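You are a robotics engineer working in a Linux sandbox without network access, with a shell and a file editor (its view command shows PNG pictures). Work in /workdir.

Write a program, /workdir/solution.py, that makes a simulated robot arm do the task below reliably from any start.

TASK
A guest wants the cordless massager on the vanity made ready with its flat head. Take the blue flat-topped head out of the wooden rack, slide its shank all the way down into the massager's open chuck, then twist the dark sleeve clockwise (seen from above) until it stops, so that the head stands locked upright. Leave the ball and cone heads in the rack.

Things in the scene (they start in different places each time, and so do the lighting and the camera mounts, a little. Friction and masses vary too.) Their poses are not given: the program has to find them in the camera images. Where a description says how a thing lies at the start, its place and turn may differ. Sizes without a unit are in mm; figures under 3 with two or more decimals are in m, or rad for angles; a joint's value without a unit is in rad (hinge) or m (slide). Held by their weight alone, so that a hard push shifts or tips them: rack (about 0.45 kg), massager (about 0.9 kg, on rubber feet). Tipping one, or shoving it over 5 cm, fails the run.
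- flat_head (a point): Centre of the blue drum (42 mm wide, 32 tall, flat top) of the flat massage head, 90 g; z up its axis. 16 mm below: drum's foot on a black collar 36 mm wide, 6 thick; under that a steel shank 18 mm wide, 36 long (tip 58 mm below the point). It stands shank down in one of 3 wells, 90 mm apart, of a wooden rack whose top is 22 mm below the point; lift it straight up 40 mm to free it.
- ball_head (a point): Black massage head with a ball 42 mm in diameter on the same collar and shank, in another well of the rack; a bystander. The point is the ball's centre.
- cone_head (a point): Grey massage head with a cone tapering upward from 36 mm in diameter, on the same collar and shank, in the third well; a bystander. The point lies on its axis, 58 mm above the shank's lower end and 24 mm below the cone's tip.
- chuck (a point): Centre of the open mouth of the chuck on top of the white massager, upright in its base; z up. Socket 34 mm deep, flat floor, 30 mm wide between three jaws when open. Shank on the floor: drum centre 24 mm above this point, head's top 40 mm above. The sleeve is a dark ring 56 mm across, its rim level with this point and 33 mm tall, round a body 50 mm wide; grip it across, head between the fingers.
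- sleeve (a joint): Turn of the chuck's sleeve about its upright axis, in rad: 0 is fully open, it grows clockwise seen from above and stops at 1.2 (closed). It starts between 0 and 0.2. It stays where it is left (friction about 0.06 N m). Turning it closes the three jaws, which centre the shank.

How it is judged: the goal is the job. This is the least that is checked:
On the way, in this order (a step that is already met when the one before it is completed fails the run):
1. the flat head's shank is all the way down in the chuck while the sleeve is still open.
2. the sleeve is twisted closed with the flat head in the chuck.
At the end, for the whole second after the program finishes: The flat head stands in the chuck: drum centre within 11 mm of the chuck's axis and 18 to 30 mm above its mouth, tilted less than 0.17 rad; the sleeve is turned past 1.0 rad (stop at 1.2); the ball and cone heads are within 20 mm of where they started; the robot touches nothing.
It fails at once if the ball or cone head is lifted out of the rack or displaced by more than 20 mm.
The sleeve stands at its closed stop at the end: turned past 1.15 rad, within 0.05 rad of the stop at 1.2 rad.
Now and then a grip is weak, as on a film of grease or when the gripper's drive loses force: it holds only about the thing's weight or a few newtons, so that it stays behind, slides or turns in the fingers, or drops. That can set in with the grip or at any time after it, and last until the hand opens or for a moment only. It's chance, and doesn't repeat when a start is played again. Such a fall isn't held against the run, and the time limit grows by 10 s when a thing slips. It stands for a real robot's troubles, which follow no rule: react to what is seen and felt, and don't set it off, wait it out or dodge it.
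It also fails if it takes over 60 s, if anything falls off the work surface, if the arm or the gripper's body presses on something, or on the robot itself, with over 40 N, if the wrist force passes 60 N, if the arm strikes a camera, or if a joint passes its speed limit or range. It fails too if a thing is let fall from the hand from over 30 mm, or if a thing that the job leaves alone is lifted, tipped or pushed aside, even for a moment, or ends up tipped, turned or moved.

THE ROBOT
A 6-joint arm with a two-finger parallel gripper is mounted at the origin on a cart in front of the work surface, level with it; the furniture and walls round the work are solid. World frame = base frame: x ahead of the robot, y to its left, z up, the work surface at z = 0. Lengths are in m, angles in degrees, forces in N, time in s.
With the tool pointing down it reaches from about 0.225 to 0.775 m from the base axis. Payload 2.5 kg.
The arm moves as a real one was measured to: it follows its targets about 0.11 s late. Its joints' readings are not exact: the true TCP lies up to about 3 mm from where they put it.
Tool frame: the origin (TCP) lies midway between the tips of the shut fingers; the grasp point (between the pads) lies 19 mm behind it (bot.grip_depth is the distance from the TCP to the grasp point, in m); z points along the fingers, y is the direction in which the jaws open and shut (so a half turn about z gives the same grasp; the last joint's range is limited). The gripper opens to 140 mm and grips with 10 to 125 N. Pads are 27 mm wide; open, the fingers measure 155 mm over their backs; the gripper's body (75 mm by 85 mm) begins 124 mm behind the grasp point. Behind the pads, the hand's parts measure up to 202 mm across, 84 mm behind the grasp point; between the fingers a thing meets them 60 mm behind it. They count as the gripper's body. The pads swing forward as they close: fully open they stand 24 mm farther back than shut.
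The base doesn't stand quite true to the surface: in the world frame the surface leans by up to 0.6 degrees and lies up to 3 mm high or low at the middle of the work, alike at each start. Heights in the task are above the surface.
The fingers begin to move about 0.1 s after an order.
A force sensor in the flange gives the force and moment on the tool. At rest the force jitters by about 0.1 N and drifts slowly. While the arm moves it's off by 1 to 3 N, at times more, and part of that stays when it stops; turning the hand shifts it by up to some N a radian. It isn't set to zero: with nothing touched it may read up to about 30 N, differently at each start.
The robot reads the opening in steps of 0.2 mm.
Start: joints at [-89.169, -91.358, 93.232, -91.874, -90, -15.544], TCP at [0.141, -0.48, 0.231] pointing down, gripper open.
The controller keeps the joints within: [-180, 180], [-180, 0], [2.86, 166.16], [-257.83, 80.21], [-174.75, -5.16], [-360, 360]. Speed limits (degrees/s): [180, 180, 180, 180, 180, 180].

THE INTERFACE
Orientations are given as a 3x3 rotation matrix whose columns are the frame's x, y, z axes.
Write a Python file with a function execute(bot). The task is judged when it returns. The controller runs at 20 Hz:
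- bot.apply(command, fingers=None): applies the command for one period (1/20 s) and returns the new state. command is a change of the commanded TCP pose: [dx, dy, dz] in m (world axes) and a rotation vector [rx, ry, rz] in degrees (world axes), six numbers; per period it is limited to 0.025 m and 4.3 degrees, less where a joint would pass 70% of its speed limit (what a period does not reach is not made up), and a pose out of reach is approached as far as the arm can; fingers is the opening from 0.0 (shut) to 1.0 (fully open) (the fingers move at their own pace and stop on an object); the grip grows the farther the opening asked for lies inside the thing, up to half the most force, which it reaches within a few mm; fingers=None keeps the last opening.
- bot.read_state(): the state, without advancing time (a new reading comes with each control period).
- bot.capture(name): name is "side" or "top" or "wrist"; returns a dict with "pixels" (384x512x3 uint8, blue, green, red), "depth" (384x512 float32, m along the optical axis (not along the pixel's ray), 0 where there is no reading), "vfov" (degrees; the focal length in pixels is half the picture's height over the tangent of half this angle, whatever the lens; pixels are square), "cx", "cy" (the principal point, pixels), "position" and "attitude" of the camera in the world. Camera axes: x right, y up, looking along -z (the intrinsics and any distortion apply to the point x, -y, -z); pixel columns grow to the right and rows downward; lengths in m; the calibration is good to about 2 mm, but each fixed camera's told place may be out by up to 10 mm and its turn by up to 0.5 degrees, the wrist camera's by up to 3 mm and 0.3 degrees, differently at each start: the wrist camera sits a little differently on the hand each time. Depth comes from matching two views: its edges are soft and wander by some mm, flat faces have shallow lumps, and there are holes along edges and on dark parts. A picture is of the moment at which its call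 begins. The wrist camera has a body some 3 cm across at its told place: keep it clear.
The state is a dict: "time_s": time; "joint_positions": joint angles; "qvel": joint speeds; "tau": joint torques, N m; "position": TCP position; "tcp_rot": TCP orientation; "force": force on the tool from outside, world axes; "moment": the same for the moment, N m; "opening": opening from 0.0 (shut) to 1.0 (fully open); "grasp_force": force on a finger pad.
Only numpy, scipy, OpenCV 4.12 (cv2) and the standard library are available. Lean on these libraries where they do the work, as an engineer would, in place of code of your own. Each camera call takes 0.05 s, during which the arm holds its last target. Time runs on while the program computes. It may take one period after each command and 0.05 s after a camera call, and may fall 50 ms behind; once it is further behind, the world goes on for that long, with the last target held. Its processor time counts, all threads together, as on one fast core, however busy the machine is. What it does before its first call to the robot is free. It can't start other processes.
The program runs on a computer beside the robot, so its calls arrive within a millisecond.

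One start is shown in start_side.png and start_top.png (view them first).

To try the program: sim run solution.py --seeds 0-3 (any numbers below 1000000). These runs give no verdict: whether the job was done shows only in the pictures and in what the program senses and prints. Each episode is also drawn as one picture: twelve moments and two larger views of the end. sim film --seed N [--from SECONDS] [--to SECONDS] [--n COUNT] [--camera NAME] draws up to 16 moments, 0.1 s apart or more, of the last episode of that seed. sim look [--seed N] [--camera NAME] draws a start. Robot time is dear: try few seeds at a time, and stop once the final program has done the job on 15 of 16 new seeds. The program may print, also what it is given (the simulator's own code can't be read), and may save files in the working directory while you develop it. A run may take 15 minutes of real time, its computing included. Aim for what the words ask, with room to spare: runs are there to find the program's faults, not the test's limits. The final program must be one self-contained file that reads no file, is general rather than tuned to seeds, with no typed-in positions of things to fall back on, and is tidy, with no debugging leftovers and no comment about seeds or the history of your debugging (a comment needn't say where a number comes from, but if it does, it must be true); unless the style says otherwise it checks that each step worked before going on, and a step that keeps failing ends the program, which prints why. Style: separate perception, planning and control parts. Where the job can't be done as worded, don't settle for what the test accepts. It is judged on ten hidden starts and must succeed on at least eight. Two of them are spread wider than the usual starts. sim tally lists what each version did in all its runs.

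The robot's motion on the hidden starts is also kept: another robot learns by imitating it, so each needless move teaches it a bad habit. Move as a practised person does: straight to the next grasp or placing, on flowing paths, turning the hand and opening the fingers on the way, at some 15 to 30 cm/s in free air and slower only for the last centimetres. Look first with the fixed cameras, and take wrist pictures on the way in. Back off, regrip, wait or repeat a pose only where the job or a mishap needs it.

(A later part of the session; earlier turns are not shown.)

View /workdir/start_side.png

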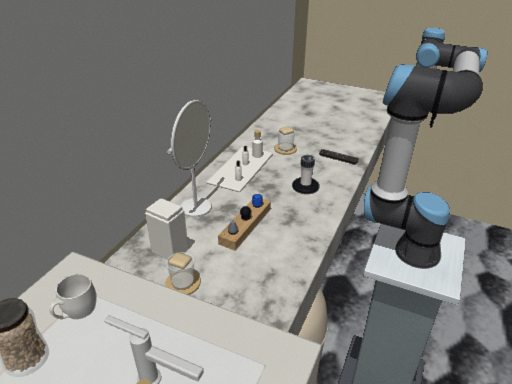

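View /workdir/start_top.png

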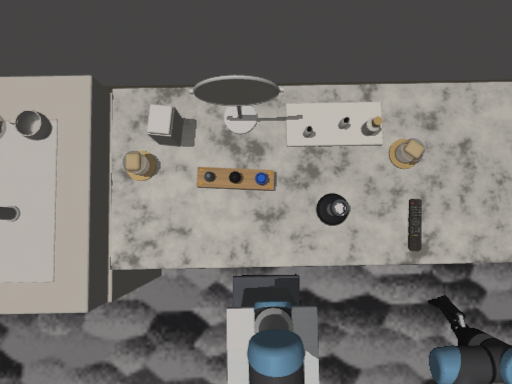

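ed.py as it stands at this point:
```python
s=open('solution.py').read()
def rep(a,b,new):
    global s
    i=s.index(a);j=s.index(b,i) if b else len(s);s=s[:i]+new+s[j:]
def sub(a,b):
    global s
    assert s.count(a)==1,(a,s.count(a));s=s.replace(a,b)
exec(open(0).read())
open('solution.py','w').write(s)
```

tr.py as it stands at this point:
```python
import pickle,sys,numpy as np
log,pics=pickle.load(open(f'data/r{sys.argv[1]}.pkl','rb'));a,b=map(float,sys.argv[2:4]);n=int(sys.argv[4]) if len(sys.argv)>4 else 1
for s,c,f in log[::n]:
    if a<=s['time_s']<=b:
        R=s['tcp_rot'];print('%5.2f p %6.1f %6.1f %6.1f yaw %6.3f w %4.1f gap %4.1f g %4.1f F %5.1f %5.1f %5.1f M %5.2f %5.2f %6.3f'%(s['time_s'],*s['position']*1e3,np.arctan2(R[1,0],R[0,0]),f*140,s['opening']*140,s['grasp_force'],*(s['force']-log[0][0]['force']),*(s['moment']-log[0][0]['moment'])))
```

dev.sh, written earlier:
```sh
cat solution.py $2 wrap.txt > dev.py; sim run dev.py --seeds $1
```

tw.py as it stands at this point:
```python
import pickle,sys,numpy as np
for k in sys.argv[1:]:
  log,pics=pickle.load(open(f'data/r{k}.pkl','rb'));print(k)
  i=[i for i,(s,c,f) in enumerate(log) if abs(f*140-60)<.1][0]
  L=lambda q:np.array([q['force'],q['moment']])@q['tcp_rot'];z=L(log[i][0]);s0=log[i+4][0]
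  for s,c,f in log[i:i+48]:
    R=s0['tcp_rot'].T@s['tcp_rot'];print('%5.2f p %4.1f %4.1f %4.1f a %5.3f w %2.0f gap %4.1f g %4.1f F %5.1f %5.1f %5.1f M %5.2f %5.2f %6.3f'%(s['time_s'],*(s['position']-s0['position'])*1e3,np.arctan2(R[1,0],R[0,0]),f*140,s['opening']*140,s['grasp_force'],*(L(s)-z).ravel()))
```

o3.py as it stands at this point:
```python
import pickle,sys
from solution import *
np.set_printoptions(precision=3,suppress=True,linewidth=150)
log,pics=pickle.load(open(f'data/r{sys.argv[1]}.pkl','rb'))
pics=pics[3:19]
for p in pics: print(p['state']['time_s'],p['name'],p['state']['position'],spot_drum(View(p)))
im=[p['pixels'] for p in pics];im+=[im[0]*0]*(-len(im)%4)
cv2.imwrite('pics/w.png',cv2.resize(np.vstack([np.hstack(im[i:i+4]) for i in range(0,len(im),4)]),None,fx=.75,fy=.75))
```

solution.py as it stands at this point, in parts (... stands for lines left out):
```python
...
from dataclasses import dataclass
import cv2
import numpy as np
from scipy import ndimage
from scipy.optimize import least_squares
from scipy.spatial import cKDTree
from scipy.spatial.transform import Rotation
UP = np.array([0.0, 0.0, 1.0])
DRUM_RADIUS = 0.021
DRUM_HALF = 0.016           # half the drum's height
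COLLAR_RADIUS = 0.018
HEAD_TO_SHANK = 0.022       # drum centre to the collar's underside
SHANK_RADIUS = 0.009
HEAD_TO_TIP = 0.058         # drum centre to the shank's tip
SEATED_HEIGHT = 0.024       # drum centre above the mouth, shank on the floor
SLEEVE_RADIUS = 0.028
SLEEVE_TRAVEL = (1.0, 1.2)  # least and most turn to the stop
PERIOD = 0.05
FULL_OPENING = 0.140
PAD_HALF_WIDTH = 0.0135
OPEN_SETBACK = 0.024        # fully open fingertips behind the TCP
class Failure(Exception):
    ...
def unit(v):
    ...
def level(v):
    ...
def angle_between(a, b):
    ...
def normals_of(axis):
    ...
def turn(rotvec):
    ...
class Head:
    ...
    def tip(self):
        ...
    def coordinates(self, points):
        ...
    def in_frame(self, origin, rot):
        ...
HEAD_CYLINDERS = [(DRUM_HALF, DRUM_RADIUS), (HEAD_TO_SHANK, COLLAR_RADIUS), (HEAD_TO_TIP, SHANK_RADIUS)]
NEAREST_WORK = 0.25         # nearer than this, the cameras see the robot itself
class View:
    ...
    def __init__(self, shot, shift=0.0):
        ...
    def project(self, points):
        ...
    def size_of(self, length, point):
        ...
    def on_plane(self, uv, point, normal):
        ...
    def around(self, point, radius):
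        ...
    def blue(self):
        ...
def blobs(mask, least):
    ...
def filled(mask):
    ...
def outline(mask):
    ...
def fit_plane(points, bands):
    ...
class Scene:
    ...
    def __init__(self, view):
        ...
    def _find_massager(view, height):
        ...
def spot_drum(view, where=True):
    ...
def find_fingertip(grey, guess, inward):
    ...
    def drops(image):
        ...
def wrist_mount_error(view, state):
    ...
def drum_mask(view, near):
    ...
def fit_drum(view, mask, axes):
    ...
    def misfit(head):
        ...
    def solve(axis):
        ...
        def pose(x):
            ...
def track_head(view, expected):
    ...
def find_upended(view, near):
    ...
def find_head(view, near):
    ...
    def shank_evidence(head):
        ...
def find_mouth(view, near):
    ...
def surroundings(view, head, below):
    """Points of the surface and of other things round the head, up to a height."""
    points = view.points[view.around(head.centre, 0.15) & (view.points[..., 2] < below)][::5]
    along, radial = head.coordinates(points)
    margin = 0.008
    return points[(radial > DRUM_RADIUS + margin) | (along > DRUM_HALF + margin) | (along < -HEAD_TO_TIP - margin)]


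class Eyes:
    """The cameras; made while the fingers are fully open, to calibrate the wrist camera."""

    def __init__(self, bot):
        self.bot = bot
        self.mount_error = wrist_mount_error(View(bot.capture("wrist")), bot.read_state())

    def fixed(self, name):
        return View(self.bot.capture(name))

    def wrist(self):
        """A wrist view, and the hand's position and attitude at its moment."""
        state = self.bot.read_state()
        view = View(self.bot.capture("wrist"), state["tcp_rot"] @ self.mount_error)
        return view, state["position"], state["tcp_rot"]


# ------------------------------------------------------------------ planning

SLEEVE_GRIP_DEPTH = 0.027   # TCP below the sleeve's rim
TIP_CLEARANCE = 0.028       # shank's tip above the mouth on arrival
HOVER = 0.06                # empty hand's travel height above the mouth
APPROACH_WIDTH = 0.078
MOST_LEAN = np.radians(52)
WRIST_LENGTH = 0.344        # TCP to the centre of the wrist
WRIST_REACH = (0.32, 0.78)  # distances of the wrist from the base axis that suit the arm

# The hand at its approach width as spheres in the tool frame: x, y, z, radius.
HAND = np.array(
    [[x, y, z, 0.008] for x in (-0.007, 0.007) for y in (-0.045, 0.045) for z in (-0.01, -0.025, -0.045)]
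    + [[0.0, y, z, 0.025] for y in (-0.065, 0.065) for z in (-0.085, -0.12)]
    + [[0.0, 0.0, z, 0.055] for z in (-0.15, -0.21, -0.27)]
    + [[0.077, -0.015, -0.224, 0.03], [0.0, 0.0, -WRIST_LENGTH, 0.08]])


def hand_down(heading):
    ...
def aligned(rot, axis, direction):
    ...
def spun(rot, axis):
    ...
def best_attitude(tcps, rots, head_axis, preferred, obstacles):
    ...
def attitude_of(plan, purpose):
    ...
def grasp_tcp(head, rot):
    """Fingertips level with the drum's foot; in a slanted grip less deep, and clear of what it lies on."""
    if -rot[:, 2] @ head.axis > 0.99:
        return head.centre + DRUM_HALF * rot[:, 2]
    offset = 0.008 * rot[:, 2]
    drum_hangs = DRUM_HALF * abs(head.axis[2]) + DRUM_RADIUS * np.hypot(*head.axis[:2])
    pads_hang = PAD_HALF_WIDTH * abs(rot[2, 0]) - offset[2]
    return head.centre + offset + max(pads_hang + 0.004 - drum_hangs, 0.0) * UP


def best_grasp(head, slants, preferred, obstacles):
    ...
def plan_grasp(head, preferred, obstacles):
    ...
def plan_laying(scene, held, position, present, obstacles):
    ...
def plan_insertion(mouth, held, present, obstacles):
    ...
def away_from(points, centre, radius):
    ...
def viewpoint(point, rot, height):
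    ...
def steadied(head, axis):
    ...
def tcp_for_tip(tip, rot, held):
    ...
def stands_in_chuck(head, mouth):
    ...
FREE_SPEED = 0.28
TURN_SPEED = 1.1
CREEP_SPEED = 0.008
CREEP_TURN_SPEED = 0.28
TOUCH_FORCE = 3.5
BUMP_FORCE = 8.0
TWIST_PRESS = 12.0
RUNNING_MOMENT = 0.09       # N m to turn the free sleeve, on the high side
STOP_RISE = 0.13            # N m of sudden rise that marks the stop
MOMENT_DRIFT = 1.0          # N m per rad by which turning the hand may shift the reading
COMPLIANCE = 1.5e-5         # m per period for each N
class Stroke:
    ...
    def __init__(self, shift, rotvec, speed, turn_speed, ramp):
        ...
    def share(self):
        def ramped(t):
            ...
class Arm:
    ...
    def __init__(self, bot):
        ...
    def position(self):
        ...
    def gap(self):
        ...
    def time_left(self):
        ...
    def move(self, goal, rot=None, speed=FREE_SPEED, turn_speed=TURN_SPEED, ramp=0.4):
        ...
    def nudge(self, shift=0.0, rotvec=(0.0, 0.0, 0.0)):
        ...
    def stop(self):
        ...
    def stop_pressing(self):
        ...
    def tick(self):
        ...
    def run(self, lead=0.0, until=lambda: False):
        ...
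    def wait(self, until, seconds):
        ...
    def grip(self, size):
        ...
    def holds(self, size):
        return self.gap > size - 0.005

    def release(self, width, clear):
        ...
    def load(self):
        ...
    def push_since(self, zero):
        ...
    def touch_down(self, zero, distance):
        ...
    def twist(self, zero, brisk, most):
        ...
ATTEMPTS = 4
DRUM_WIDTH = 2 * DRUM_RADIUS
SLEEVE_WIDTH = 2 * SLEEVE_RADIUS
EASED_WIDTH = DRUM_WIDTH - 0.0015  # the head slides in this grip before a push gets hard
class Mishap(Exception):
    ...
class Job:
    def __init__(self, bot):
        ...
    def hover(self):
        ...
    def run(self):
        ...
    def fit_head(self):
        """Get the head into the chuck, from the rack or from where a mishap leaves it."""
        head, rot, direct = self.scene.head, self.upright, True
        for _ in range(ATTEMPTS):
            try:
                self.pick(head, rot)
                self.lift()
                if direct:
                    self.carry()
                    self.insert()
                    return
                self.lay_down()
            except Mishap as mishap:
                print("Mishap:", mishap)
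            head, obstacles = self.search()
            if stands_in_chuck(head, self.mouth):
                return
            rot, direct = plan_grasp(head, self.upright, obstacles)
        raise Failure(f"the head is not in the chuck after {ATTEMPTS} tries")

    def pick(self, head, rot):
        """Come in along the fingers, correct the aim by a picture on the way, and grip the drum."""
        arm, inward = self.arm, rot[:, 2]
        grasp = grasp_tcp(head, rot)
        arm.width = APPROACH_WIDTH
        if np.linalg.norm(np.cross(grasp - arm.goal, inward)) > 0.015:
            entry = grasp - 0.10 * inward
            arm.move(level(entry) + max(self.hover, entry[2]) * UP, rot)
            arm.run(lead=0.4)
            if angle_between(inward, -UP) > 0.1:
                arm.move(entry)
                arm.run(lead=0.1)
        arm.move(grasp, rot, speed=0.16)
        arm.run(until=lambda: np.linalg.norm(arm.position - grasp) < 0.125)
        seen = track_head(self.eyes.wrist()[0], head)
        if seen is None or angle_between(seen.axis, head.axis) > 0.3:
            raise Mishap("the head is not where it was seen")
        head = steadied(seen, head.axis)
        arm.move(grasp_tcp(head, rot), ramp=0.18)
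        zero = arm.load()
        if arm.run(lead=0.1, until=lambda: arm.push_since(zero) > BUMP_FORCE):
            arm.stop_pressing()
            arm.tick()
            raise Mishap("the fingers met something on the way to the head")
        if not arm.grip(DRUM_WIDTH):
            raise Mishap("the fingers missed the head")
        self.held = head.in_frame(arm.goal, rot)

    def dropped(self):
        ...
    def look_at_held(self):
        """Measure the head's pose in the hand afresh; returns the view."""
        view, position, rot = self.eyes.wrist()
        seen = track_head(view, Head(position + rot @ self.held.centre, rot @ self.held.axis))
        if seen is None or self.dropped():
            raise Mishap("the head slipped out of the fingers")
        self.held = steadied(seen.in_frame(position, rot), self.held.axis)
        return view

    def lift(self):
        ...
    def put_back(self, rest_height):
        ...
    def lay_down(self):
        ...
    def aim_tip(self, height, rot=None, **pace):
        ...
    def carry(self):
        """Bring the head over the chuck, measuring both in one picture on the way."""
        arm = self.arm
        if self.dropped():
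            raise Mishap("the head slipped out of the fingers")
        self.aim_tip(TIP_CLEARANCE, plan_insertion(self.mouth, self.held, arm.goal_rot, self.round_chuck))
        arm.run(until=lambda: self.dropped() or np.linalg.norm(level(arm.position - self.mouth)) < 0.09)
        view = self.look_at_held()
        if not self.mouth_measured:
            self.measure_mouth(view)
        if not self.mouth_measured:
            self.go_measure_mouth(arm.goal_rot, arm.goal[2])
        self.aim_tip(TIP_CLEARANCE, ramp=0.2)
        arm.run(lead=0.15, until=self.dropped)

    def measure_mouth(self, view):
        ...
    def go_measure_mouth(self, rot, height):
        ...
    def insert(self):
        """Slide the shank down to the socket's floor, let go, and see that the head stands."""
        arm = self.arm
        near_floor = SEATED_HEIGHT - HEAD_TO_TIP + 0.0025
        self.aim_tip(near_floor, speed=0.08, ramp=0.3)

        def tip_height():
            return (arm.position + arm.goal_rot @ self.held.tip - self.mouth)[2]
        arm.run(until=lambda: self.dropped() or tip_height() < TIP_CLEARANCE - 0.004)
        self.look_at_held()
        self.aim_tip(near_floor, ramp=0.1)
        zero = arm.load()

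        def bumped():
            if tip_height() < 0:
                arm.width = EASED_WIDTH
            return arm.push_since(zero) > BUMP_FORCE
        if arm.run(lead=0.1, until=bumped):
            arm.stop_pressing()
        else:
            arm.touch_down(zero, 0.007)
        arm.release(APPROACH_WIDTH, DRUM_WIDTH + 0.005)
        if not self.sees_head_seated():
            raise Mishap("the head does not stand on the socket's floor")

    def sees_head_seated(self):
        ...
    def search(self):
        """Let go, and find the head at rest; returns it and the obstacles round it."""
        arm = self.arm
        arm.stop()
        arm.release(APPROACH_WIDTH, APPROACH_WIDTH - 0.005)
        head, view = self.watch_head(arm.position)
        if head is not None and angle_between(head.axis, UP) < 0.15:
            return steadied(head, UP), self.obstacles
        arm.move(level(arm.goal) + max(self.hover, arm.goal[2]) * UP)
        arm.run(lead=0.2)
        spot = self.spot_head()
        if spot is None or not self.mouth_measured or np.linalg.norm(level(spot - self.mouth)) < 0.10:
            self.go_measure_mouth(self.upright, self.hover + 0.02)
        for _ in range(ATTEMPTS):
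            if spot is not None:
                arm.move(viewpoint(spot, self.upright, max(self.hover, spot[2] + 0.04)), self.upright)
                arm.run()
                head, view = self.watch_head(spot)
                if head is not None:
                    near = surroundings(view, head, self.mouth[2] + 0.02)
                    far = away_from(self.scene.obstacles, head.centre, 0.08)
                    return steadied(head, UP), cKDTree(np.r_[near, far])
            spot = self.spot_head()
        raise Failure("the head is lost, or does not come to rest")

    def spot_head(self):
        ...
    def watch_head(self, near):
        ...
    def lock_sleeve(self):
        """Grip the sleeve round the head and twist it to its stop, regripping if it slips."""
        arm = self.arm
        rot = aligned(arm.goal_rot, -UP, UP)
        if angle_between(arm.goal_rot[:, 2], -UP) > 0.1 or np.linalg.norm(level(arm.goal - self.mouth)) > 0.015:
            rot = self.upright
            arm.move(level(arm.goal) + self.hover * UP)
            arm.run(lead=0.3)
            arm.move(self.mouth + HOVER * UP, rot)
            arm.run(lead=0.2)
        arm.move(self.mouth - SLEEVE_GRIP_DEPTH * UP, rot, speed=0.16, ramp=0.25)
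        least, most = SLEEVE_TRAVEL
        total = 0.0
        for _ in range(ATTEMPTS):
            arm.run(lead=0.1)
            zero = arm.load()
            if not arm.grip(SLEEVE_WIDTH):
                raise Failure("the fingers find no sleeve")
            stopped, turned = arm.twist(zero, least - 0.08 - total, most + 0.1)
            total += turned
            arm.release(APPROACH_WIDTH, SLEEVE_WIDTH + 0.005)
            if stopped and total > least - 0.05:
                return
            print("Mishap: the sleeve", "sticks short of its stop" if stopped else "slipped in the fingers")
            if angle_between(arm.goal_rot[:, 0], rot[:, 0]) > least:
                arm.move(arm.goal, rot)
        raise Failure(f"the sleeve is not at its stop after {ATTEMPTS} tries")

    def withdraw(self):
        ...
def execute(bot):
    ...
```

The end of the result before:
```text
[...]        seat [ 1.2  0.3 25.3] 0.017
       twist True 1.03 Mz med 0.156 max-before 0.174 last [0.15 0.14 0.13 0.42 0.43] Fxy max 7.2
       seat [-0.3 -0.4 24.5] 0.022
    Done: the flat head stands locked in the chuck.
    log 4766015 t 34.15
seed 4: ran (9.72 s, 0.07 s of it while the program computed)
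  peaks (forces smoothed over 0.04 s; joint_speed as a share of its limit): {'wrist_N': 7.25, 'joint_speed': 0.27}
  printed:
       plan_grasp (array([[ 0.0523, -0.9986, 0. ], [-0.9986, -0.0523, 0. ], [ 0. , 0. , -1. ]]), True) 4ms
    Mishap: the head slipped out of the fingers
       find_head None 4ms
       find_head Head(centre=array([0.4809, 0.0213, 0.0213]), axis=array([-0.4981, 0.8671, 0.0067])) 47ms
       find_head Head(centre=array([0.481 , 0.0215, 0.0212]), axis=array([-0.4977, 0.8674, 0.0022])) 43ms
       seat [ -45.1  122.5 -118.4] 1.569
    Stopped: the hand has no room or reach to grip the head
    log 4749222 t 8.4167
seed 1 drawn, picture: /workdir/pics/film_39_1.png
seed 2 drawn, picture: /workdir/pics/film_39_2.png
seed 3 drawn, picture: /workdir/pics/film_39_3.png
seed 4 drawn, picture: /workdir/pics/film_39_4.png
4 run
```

```bash
cd /workdir; python3 ed.py <<'E'
sub('''    points = view.points[view.around(head.centre, 0.15) & (view.points[..., 2] < below)][::5]
''','''    hand = cv2.dilate(np.uint8(view.points[..., 2] > below), np.ones((15, 15), np.uint8)) > 0
    points = view.points[view.around(head.centre, 0.15) & ~hand][::5]
''')
sub("MOST_LEAN = np.radians(52)","MOST_LEAN = np.radians(58)")
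E
cat > o4.py <<'E'
import pickle,sys
from solution import *
np.set_printoptions(precision=3,suppress=True,linewidth=150)
im=[]
for k in (4719319,4749222):
  log,pics=pickle.load(open(f'data/r{k}.pkl','rb'));s=Scene(View(pics[1]));v=View(pics[-1]);h=find_head(v,spot_drum(v));im.append(v.pixels)
  near=surroundings(v,h,.16);far=away_from(s.obstacles,h.centre,.08);pr=hand_down(s.mouth-s.head.centre)
  print(h,near[:,2].max())
  for o in near,far:
    print([round(best_grasp(h,np.radians([a]),pr,cKDTree(o))[0],2) for a in(40,50,60,90,120)])
  print(far[np.argsort(np.linalg.norm(far-h.centre-[0,0,.1],axis=1))[:5]], far[(far[:,0]<.4)&(abs(far[:,1])<.45)])
cv2.imwrite('pics/w.png',np.hstack(im))
E
python3 o4.py
```

View /workdir/pics/w.png

```text
Head(centre=array([ 0.494, -0.037,  0.023]), axis=array([-0.507,  0.862,  0.   ])) 0.006309371
[np.float64(2.13), np.float64(2.05), np.float64(2.02), np.float64(1.54), np.float64(1.99)]
[np.float64(1.58), np.float64(1.54), np.float64(1.56), np.float64(1.23), np.float64(1.56)]
[[ 0.55  -0.25   0.131]
 [ 0.541 -0.252  0.106]
 [ 0.548 -0.252  0.109]
 [ 0.537 -0.255  0.121]
 [ 0.553 -0.252  0.125]] []
Head(centre=array([0.481, 0.021, 0.02 ]), axis=array([-0.498,  0.867,  0.002])) 0.042250916
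[np.float64(inf), np.float64(inf), np.float64(inf), np.float64(inf), np.float64(inf)]
[np.float64(1.54), np.float64(1.5), np.float64(1.51), np.float64(1.17), np.float64(2.29)]
[[ 0.505 -0.076  0.114]
 [ 0.511 -0.074  0.13 ]
 [ 0.508 -0.077  0.133]
 [ 0.498 -0.08   0.135]
 [ 0.502 -0.08   0.131]] []
```

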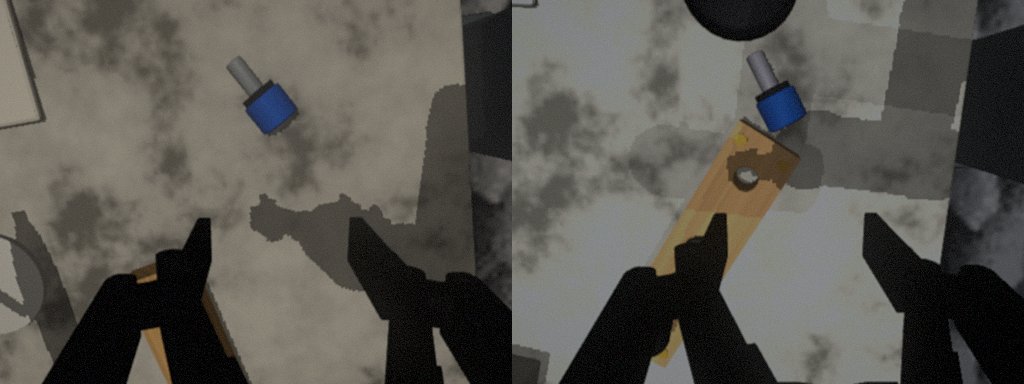

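```bash
cd /workdir; python3 ed.py <<'E'
sub("APPROACH_WIDTH = 0.078\n","APPROACH_WIDTH = 0.078\nREGRIP_WIDTH = 0.056        # enough once the wrist camera has measured the head\n")
sub("at its approach width","at its regrip width")
sub("(-0.045, 0.045)","(-0.033, 0.033)")
sub("head, rot, direct = self.scene.head, self.upright, True","head, rot, width, direct = self.scene.head, self.upright, APPROACH_WIDTH, True")
sub("self.pick(head, rot)","self.pick(head, rot, width)")
sub("def pick(self, head, rot)","def pick(self, head, rot, width)")
sub("        arm.width = APPROACH_WIDTH\n","        arm.width = width\n")
sub("self.upright, obstacles)\n","self.upright, obstacles)\n            width = REGRIP_WIDTH\n")
sub("        self.held = head.in_frame(arm.goal, rot)\n","""        held, squared = head.in_frame(arm.goal, rot), [1.0, 0.0, 1.0]  # the pads centre and square it
        self.held = Head(held.centre * squared, unit(held.axis * squared))
""")
sub("arm.release(APPROACH_WIDTH, APPROACH_WIDTH - 0.005)","arm.release(max(arm.width, REGRIP_WIDTH), REGRIP_WIDTH - 0.002)")
E
sed -i "s/for _n in ('find_head','plan_grasp','plan_laying')/for _n in ()/" wrap.txt
cat > f_stay.txt <<'E'

_lift=Job.lift;_o=[];_tw0=Arm.twist;_o2=[]
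def _li(s):
    if not _o: _o.append(1);s.arm.width=.044
    _lift(s)
Job.lift=_li
def _t2(s,*a):
    if not _o2:
        _o2.append(1);t0=s.state['time_s'];tick=s.tick
        def t():
            if s.state['time_s']>t0+.4 and len(_o2)==1: s.width=.058;_o2.append(1)
            tick()
        s.tick=t
    return _tw0(s,*a)
Arm.twist=_t2
E
sed 's/t0+.55/t0-1/' f_drop.txt > f_early.txt
cat > f_late.txt <<'E'

_ins=Job.insert;_o=[]
def _i(s):
    if not _o:
        _o.append(1);s.arm.width=.046
        for _ in range(3): s.arm.tick()
        s.arm.width=.034
    _ins(s)
Job.insert=_i
E
(sh dev.sh 1,2,4 f_drop.txt; sh dev.sh 15 f_stay.txt; sh dev.sh 8,9 f_early.txt; sh dev.sh 10 f_late.txt) | grep -v held
```

```text
seed 1: ran (35.1 s)
  peaks (forces smoothed over 0.04 s; joint_speed as a share of its limit): {'wrist_N': 13.11, 'joint_speed': 0.36}
  printed:
    Mishap: the head slipped out of the fingers
       seat [  15.9  143.5 -123.2] 3.142
       seat [ -67.4  249.6 -117.3] 1.563
       seat [ 0.  -0.7 23.3] 0.007
       twist True 1.128 Mz med 0.241 max-before 0.267 last [0.27 0.26 0.26 0.52 0.5 ] Fxy max 17.2
       seat [-0.3 -1.  24.5] 0.024
    Done: the flat head stands locked in the chuck.
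    log 4719319 t 33.8
seed 2: ran (32.55 s)
  peaks (forces smoothed over 0.04 s; joint_speed as a share of its limit): {'wrist_N': 16.74, 'joint_speed': 0.47}
  printed:
    Mishap: the head slipped out of the fingers
       seat [  19.3  105.7 -115.6] 1.292
       seat [-107.4  173.1 -117.5] 1.507
       seat [ 0.3  0.5 25.1] 0.011
       twist True 1.128 Mz med 0.222 max-before 0.236 last [0.21 0.21 0.21 0.52 0.48] Fxy max 13.4
       seat [-0.4 -1.  24.3] 0.015
    Done: the flat head stands locked in the chuck.
    log 4618397 t 31.25
seed 4: ran (9.64 s, 0.09 s of it while the program computed)
  peaks (forces smoothed over 0.04 s; joint_speed as a share of its limit): {'wrist_N': 7.25, 'joint_speed': 0.27}
  printed:
    Mishap: the head slipped out of the fingers
       seat [ -45.3  122.4 -118.5] 1.568
    Stopped: the hand has no room or reach to grip the head
    log 4749222 t 8.3417
seed 1 drawn, picture: /workdir/pics/film_42_1.png
seed 2 drawn, picture: /workdir/pics/film_42_2.png
seed 4 drawn, picture: /workdir/pics/film_42_4.png
3 run
seed 15: ran (16.85 s)
  peaks (forces smoothed over 0.04 s; joint_speed as a share of its limit): {'wrist_N': 13.3, 'joint_speed': 0.35}
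  printed:
    Mishap: the head slides in the fingers
       seat [-29.  332.8 -67.8] 0.0
       seat [ 0.  -0.  25.3] 0.007
       twist False 0.572 Mz med -0.102 max-before -0.051 last [-0.07 -0.12 -0.13 -0.13 -0.12] Fxy max 10.6
    Mishap: the sleeve slipped in the fingers
       twist True 0.752 Mz med 0.123 max-before 0.173 last [0.16 0.17 0.17 0.31 0.47] Fxy max 6.5
       seat [-0.3 -0.4 25.2] 0.025
    Done: the flat head stands locked in the chuck.
    log 4563222 t 15.55
seed 15 drawn, picture: /workdir/pics/film_43_15.png
1 run
seed 8: ran (21.6 s)
  peaks (forces smoothed over 0.04 s; joint_speed as a share of its limit): {'wrist_N': 12.7, 'joint_speed': 0.35}
  printed:
    Mishap: the head slipped out of the fingers
       seat [-16.7 416.9 -74.2] 0.0
       seat [ 0.4  1.  25.1] 0.029
       twist True 1.198 Mz med 0.258 max-before 0.286 last [0.27 0.27 0.28 0.55 0.52] Fxy max 12.4
       seat [ 0.4  0.3 24.8] 0.024
    Done: the flat head stands locked in the chuck.
    log 4494862 t 20.3
seed 9: ran (19.0 s)
  peaks (forces smoothed over 0.04 s; joint_speed as a share of its limit): {'wrist_N': 13.13, 'joint_speed': 0.35}
  printed:
    Mishap: the head slipped out of the fingers
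       seat [ 27.8 236.4 -75.7] 0.0
       seat [ 0.1 -0.4 23.6] 0.014
       twist True 1.072 Mz med -0.010 max-before 0.082 last [-0.12 -0.12 -0.12  0.11  0.11] Fxy max 22.8
       seat [-0.5 -0.4 24. ] 0.032
    Done: the flat head stands locked in the chuck.
    log 4508521 t 17.7
seed 8 drawn, picture: /workdir/pics/film_45_8.png
seed 9 drawn, picture: /workdir/pics/film_45_9.png
2 run
seed 10: stopped at 9.52 s: the force at the wrist passed 60 N (9.52 s)
  peaks (forces smoothed over 0.04 s; joint_speed as a share of its limit): {'wrist_N': 66.59, 'joint_speed': 0.28}
  printed:
    Mishap: the head slipped out of the fingers
       seat [-2.  -2.6 24.9] 0.0
seed 10 drawn, picture: /workdir/pics/film_46_10.png
1 run
```

```bash
cd /workdir; python3 ed.py <<'E'
sub('''        rot = aligned(arm.goal_rot, -UP, UP)
''','''        arm.release(APPROACH_WIDTH, DRUM_WIDTH + 0.005)
        rot = aligned(arm.goal_rot, -UP, UP)
''')
sub('''    offset = 0.008 * rot[:, 2]
''','''    offset = 0.008 * rot[:, 2]
    if rot[:, 2] @ head.axis > -0.3:
        offset -= 0.006 * head.axis  # keeps the pads off whatever the flat top lies against
''')
sub('''        def bumped():
            if tip_height() < 0:
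                arm.width = EASED_WIDTH
            return arm.push_since(zero) > BUMP_FORCE
        if arm.run(lead=0.1, until=bumped):''','''        def interrupted():
            if tip_height() < 0:
                arm.width = EASED_WIDTH
            return self.dropped() or arm.push_since(zero) > BUMP_FORCE
        if arm.run(lead=0.1, until=interrupted):''')
sub('''        return self.gap > size - 0.005
''','''        shut_on_air = self.state["grasp_force"] < 0.05 and self.gap < size - 0.001
        return self.gap > size - 0.006 and not shut_on_air
''')
sub('''        view, position, rot = self.eyes.wrist()
        seen = track''','''        if self.dropped():
            raise Mishap("the head slipped out of the fingers")
        view, position, rot = self.eyes.wrist()
        seen = track''')
sub('''        if seen is None or self.dropped():
            raise Mishap("the head slipped out of the fingers")
        self.held = steadied(seen.in_frame(position, rot), self.held.axis)
''','''        if seen is not None:
            self.held = steadied(seen.in_frame(position, rot), self.held.axis)
        if self.held.centre[2] > DRUM_RADIUS:
            raise Mishap("the head is seen to have left the fingers")
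''')
sub('''        if self.dropped():
            raise Mishap("the head slipped out of the fingers")
        self.aim_tip(TIP''','''        self.aim_tip(TIP''')
E
(sh dev.sh 4 f_drop.txt; sh dev.sh 10 f_late.txt; sh dev.sh 22-37) | grep -v -e drawn -e printed; python3 tr.py 4477331 0 0 2>/dev/null; python3 tr.py 4732302 7.2 9.6
```

```text
seed 4: ran (9.59 s, 0.09 s of it while the program computed)
  peaks (forces smoothed over 0.04 s; joint_speed as a share of its limit): {'wrist_N': 7.25, 'joint_speed': 0.27}
    Mishap: the head slipped out of the fingers
       seat [ -44.9  122.7 -118.7] 1.558
    Stopped: the hand has no room or reach to grip the head
    log 4749222 t 8.2917
1 run
seed 10: ran (14.3 s, 0.05 s of it while the program computed)
  peaks (forces smoothed over 0.04 s; joint_speed as a share of its limit): {'wrist_N': 15.28, 'joint_speed': 0.35}
    Mishap: the head slipped out of the fingers
       seat [ 0.9 -3.6 24.7] 0.0
       twist True 1.156 Mz med -0.678 max-before -0.484 last [-0.49 -0.48 -0.49 -0.24 -0.2 ] Fxy max 26.4
       seat [-0.2 -0.9 24.4] 0.007
    Done: the flat head stands locked in the chuck.
    log 4636540 t 12.95
1 run
seed 22: ran (13.7 s)
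  peaks (forces smoothed over 0.04 s; joint_speed as a share of its limit): {'wrist_N': 14.4, 'joint_speed': 0.35}
       seat [ 0.3  0.  24.3] 0.012
       twist True 1.212 Mz med -0.582 max-before -0.474 last [-0.51 -0.48 -0.47 -0.19 -0.22] Fxy max 25.8
       seat [-1.  -0.5 24.4] 0.011
    Done: the flat head stands locked in the chuck.
    log 4740558 t 12.4
seed 23: ran (13.55 s)
  peaks (forces smoothed over 0.04 s; joint_speed as a share of its limit): {'wrist_N': 13.17, 'joint_speed': 0.35}
       seat [ 0.2 -0.1 24.8] 0.017
       twist True 1.1 Mz med 0.048 max-before 0.527 last [-0.18 -0.19 -0.2   0.04  0.01] Fxy max 29.5
       seat [ 0.1 -0.2 24.6] 0.007
    Done: the flat head stands locked in the chuck.
    log 4570415 t 12.25
seed 24: ran (12.8 s)
  peaks (forces smoothed over 0.04 s; joint_speed as a share of its limit): {'wrist_N': 14.4, 'joint_speed': 0.35}
       seat [ 0.2 -0.2 24.3] 0.018
       twist True 1.142 Mz med 0.160 max-before 0.214 last [0.16 0.15 0.14 0.47 0.46] Fxy max 12.1
       seat [-0.9 -0.6 24.3] 0.007
    Done: the flat head stands locked in the chuck.
    log 4708696 t 11.5
seed 25: ran (13.8 s)
  peaks (forces smoothed over 0.04 s; joint_speed as a share of its limit): {'wrist_N': 13.43, 'joint_speed': 0.35}
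       seat [ 0.4  0.1 24.1] 0.015
       twist True 1.198 Mz med 0.279 max-before 0.311 last [0.25 0.26 0.26 0.49 0.47] Fxy max 15.9
       seat [-0.6 -0.5 24.3] 0.002
    Done: the flat head stands locked in the chuck.
    log 4549285 t 12.5
seed 26: ran (13.0 s)
  peaks (forces smoothed over 0.04 s; joint_speed as a share of its limit): {'wrist_N': 13.61, 'joint_speed': 0.35}
       seat [ 0.2  0.1 24.9] 0.007
       twist True 1.072 Mz med -0.224 max-before -0.105 last [-0.28 -0.27 -0.3   0.07  0.05] Fxy max 7.3
       seat [-0.2 -0.4 24.7] 0.019
    Done: the flat head stands locked in the chuck.
    log 4495335 t 11.7
seed 27: ran (13.2 s)
  peaks (forces smoothed over 0.04 s; joint_speed as a share of its limit): {'wrist_N': 13.74, 'joint_speed': 0.35}
       seat [ 0.5 -0.  24.6] 0.006
       twist True 1.044 Mz med 0.054 max-before 0.067 last [0.05 0.06 0.06 0.31 0.31] Fxy max 15.5
       seat [-0.7 -0.5 24.5] 0.018
    Done: the flat head stands locked in the chuck.
    log 4643521 t 11.9
seed 28: ran (15.55 s)
  peaks (forces smoothed over 0.04 s; joint_speed as a share of its limit): {'wrist_N': 14.2, 'joint_speed': 0.35}
       seat [ 0.4  0.3 24.7] 0.003
       twist True 1.17 Mz med -0.321 max-before -0.233 last [-0.26 -0.25 -0.23 -0.05  0.14] Fxy max 22.9
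       seat [-0.  -0.3 24.3] 0.004
    Done: the flat head stands locked in the chuck.
    log 4435599 t 14.25
seed 29: ran (13.5 s)
  peaks (forces smoothed over 0.04 s; joint_speed as a share of its limit): {'wrist_N': 14.35, 'joint_speed': 0.35}
       seat [-0.1 -0.1 24.2] 0.02
       twist True 1.128 Mz med -0.080 max-before -0.044 last [-0.05 -0.04 -0.05  0.21  0.2 ] Fxy max 18.1
       seat [-0.1 -0.3 24.5] 0.017
    Done: the flat head stands locked in the chuck.
    log 4757486 t 12.2
seed 30: ran (13.15 s)
  peaks (forces smoothed over 0.04 s; joint_speed as a share of its limit): {'wrist_N': 16.09, 'joint_speed': 0.35}
       seat [ 0.3 -0.2 24.4] 0.016
       twist True 1.1 Mz med -0.448 max-before -0.316 last [-0.32 -0.34 -0.32 -0.17 -0.05] Fxy max 16.0
       seat [-0.4 -0.5 24.2] 0.024
    Done: the flat head stands locked in the chuck.
    log 4380890 t 11.85
seed 31: ran (13.8 s)
  peaks (forces smoothed over 0.04 s; joint_speed as a share of its limit): {'wrist_N': 12.6, 'joint_speed': 0.35}
       seat [ 0.1 -0.  24.9] 0.008
       twist True 1.1 Mz med 0.243 max-before 0.364 last [0.11 0.1  0.11 0.45 0.42] Fxy max 25.7
       seat [ 0.  -0.1 24.8] 0.006
    Done: the flat head stands locked in the chuck.
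    log 4471903 t 12.5
seed 32: ran (14.05 s)
  peaks (forces smoothed over 0.04 s; joint_speed as a share of its limit): {'wrist_N': 12.67, 'joint_speed': 0.35}
       seat [ 0.4 -0.  24.9] 0.019
       twist True 1.044 Mz med 0.246 max-before 0.288 last [0.18 0.18 0.18 0.49 0.49] Fxy max 5.5
       seat [-0.  -0.3 24.7] 0.021
    Done: the flat head stands locked in the chuck.
    log 4685007 t 12.75
seed 33: ran (13.95 s)
  peaks (forces smoothed over 0.04 s; joint_speed as a share of its limit): {'wrist_N': 13.47, 'joint_speed': 0.35}
       seat [ 0.3  0.  24.4] 0.015
       twist True 1.03 Mz med 0.058 max-before 0.077 last [0.05 0.04 0.05 0.41 0.39] Fxy max 5.9
       seat [ 0.  -0.  24.2] 0.015
    Done: the flat head stands locked in the chuck.
    log 4751945 t 12.65
seed 34: ran (13.85 s)
  peaks (forces smoothed over 0.04 s; joint_speed as a share of its limit): {'wrist_N': 14.44, 'joint_speed': 0.35}
       seat [ 0.2 -0.2 24.6] 0.009
       twist True 1.156 Mz med -0.132 max-before 0.064 last [-0.23 -0.23 -0.24  0.09  0.05] Fxy max 29.7
       seat [-0.1 -0.1 24.6] 0.018
    Done: the flat head stands locked in the chuck.
    log 4710405 t 12.55
seed 35: ran (13.6 s)
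  peaks (forces smoothed over 0.04 s; joint_speed as a share of its limit): {'wrist_N': 14.65, 'joint_speed': 0.35}
       seat [ 0.2 -0.2 24.2] 0.022
       twist True 1.198 Mz med -0.089 max-before -0.048 last [-0.06 -0.06 -0.05  0.29  0.23] Fxy max 19.7
       seat [-0.5 -0.8 24.4] 0.013
    Done: the flat head stands locked in the chuck.
    log 4691797 t 12.3
seed 36: ran (13.0 s)
  peaks (forces smoothed over 0.04 s; joint_speed as a share of its limit): {'wrist_N': 16.43, 'joint_speed': 0.35}
       seat [ 0.2 -0.1 24.1] 0.019
       twist True 1.1 Mz med 0.164 max-before 0.200 last [0.13 0.13 0.13 0.49 0.47] Fxy max 25.3
       seat [-0.2 -0.9 24.2] 0.008
    Done: the flat head stands locked in the chuck.
    log 4456303 t 11.7
seed 37: ran (13.2 s)
  peaks (forces smoothed over 0.04 s; joint_speed as a share of its limit): {'wrist_N': 16.01, 'joint_speed': 0.35}
       seat [ 0.1 -0.  23.9] 0.011
       twist True 1.1 Mz med -0.352 max-before -0.172 last [-0.3  -0.29 -0.17 -0.03 -0.02] Fxy max 6.8
       seat [-0.3 -0.2 24.1] 0.005
    Done: the flat head stands locked in the chuck.
    log 4813815 t 11.9
16 run
 7.20 p  547.0 -107.5  200.2 yaw -1.235 w 34.0 gap 39.2 g 61.5 F   0.5   0.5  -1.2 M  0.01  0.02 -0.030
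 7.25 p  547.2 -107.5  197.9 yaw -1.235 w 34.0 gap 39.2 g 61.5 F   0.4   1.0  -0.7 M -0.02 -0.01 -0.014
 7.30 p  547.2 -107.5  194.7 yaw -1.235 w 34.0 gap 39.2 g 61.5 F   1.2   0.3  -1.7 M -0.00  0.01 -0.028
 7.35 p  547.1 -107.5  191.0 yaw -1.235 w 34.0 gap 39.2 g 61.5 F   0.3  -0.1  -0.8 M  0.02 -0.01 -0.021
 7.40 p  547.1 -107.4  187.1 yaw -1.235 w 34.0 gap 39.2 g 61.5 F   1.2  -0.4  -0.4 M  0.03  0.01 -0.053
 7.45 p  547.1 -107.4  183.1 yaw -1.235 w 34.0 gap 39.2 g 61.5 F   0.3  -0.3  -1.8 M  0.01  0.00 -0.023
 7.50 p  547.0 -107.4  179.1 yaw -1.235 w 34.0 gap 39.2 g 61.5 F   0.4   0.3  -0.6 M  0.04 -0.01 -0.026
 7.55 p  547.0 -107.4  175.1 yaw -1.235 w 40.5 gap 39.2 g 61.5 F   0.5   0.5  -0.8 M  0.01  0.00 -0.025
 7.60 p  547.0 -107.4  171.1 yaw -1.235 w 40.5 gap 39.2 g 61.5 F   0.0   0.9  -0.4 M  0.02 -0.01 -0.006
 7.65 p  547.0 -107.4  167.1 yaw -1.235 w 40.5 gap 40.7 g 26.2 F   0.4   0.4  -1.0 M -0.01 -0.00 -0.017
 7.70 p  547.0 -107.4  163.2 yaw -1.235 w 40.5 gap 40.7 g 25.4 F   0.3   0.9  -0.6 M  0.02 -0.01 -0.014
 7.75 p  547.0 -107.4  159.5 yaw -1.235 w 40.5 gap 40.7 g 25.3 F   0.5   0.6  -0.7 M  0.02 -0.01 -0.021
 7.80 p  546.9 -107.4  156.3 yaw -1.235 w 40.5 gap 40.7 g 25.3 F   0.5   0.7  -0.5 M  0.03 -0.01 -0.034
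 7.85 p  546.9 -107.4  153.9 yaw -1.235 w 40.5 gap 40.7 g 25.3 F   0.8   1.0  -1.0 M  0.01 -0.00 -0.028
 7.90 p  547.0 -107.4  152.4 yaw -1.235 w 40.5 gap 40.7 g 25.3 F   0.4   0.7  -1.5 M -0.02 -0.00 -0.021
 7.95 p  546.9 -107.4  151.3 yaw -1.235 w 40.5 gap 40.7 g 25.3 F   0.2   0.7  -2.0 M -0.02  0.00 -0.023
 8.00 p  547.0 -107.4  150.6 yaw -1.235 w 40.5 gap 40.7 g 25.3 F  -0.0   0.7  -1.3 M  0.00 -0.01 -0.002
 8.05 p  547.0 -107.4  150.1 yaw -1.235 w 40.5 gap 40.7 g 25.4 F   0.0   0.1  -1.2 M  0.00 -0.01 -0.008
 8.10 p  547.0 -107.4  149.7 yaw -1.235 w 40.5 gap 40.7 g 25.4 F  -0.4   0.5  -1.2 M  0.02 -0.02  0.004
 8.15 p  547.0 -107.4  149.3 yaw -1.235 w 40.5 gap 40.7 g 25.4 F  -0.1   0.3  -1.4 M  0.01 -0.02  0.003
 8.20 p  547.0 -107.4  148.9 yaw -1.235 w 40.5 gap 40.7 g 25.8 F  -0.7   1.2   3.7 M  0.07  0.18  0.005
 8.25 p  547.1 -107.5  148.8 yaw -1.235 w 78.0 gap 40.7 g 26.0 F  -2.1   0.7   6.4 M  0.15  0.78  0.003
 8.30 p  547.1 -107.5  148.9 yaw -1.235 w 78.0 gap 40.7 g 25.7 F  -0.8   0.8   2.2 M  0.10  0.27  0.001
 8.35 p  547.0 -107.4  148.9 yaw -1.235 w 78.0 gap 50.6 g  0.0 F  -0.1   0.7   0.0 M  0.01 -0.01  0.002
 8.45 p  547.0 -107.4  148.9 yaw -1.235 w 78.0 gap 75.5 g  0.0 F  -0.1   0.4   0.1 M -0.00 -0.01 -0.004
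 8.50 p  547.0 -107.4  148.8 yaw -1.235 w 78.0 gap 77.9 g  0.0 F  -0.2   0.1   0.6 M  0.01 -0.01 -0.007
 8.55 p  547.1 -107.4  148.2 yaw -1.235 w 78.0 gap 78.0 g  0.0 F  -0.2   0.7   0.7 M  0.01 -0.02  0.005
 8.60 p  547.1 -107.4  146.3 yaw -1.235 w 78.0 gap 78.0 g  0.0 F   0.3  -0.1   0.9 M  0.02 -0.01 -0.023
 8.65 p  547.2 -107.5  142.8 yaw -1.235 w 78.0 gap 78.0 g  0.0 F   0.1   0.2   0.6 M  0.00 -0.01 -0.010
 8.70 p  547.2 -107.5  137.6 yaw -1.235 w 78.0 gap 78.0 g  0.0 F   0.8  -0.2   0.4 M  0.02 -0.01 -0.016
 8.75 p  547.2 -107.4  131.4 yaw -1.235 w 78.0 gap 78.0 g  0.0 F  -0.2   0.3  -0.7 M  0.01 -0.02 -0.005
 8.80 p  547.0 -107.3  125.1 yaw -1.235 w 78.0 gap 78.0 g  0.0 F  -0.1   0.0  -0.8 M  0.02 -0.01 -0.011
 8.85 p  546.9 -107.2  119.9 yaw -1.235 w 78.0 gap 78.0 g  0.0 F  -0.1   0.5  -1.0 M  0.01 -0.01 -0.017
 8.90 p  546.8 -107.2  116.3 yaw -1.235 w 60.0 gap 78.0 g  0.0 F   0.2   0.6  -0.9 M -0.00 -0.01 -0.014
 8.95 p  546.8 -107.2  114.4 yaw -1.235 w 58.0 gap 78.0 g  0.0 F   0.2   0.8  -0.4 M -0.00 -0.02 -0.010
 9.00 p  546.8 -107.2  113.5 yaw -1.235 w 56.0 gap 68.1 g  0.0 F   0.3   1.1  -0.5 M -0.01 -0.02  0.001
 9.05 p  546.9 -107.2  113.2 yaw -1.235 w 54.0 gap 58.6 g  0.0 F   0.1   1.2  -0.3 M -0.01 -0.02  0.001
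 9.10 p  546.8 -107.3  113.1 yaw -1.235 w 48.0 gap 56.1 g  1.4 F  -3.0   0.3   2.6 M -0.12  1.04  0.004
 9.15 p  546.8 -107.4  113.3 yaw -1.235 w 48.0 gap 54.8 g 20.9 F  -4.2   1.2   6.0 M  0.10  1.59  0.061
 9.20 p  546.8 -107.4  113.6 yaw -1.235 w 48.0 gap 52.8 g 61.4 F  -5.4   2.5  10.5 M  0.35  2.33  0.026
 9.25 p  546.8 -107.4  113.6 yaw -1.235 w 48.0 gap 52.8 g 61.3 F  -5.1   2.1  10.7 M  0.28  2.19  0.038
 9.30 p  546.8 -107.4  113.6 yaw -1.236 w 48.0 gap 52.8 g 61.4 F  -5.0   1.5  10.5 M  0.24  2.11  0.046
 9.35 p  546.7 -107.4  113.6 yaw -1.242 w 48.0 gap 52.8 g 61.4 F  -4.7   1.6  10.1 M  0.19  1.95  0.055
 9.40 p  546.7 -107.4  113.6 yaw -1.257 w 48.0 gap 52.8 g 61.3 F  -3.9   0.9   9.9 M  0.16  1.81  0.040
 9.45 p  546.7 -107.4  113.6 yaw -1.285 w 48.0 gap 52.8 g 61.3 F  -3.9   0.2   9.4 M  0.10  1.74  0.062
 9.50 p  546.6 -107.4  113.6 yaw -1.325 w 48.0 gap 52.8 g 61.3 F  -3.5   0.7  10.5 M  0.07  1.69  0.082
 9.55 p  546.6 -107.5  113.6 yaw -1.373 w 48.0 gap 52.8 g 61.4 F  -3.6   0.9  10.0 M  0.03  1.67  0.079
 9.60 p  546.5 -107.4  113.6 yaw -1.425 w 48.0 gap 52.8 g 61.4 F  -3.0  -0.5   9.6 M  0.05  1.65  0.074
```

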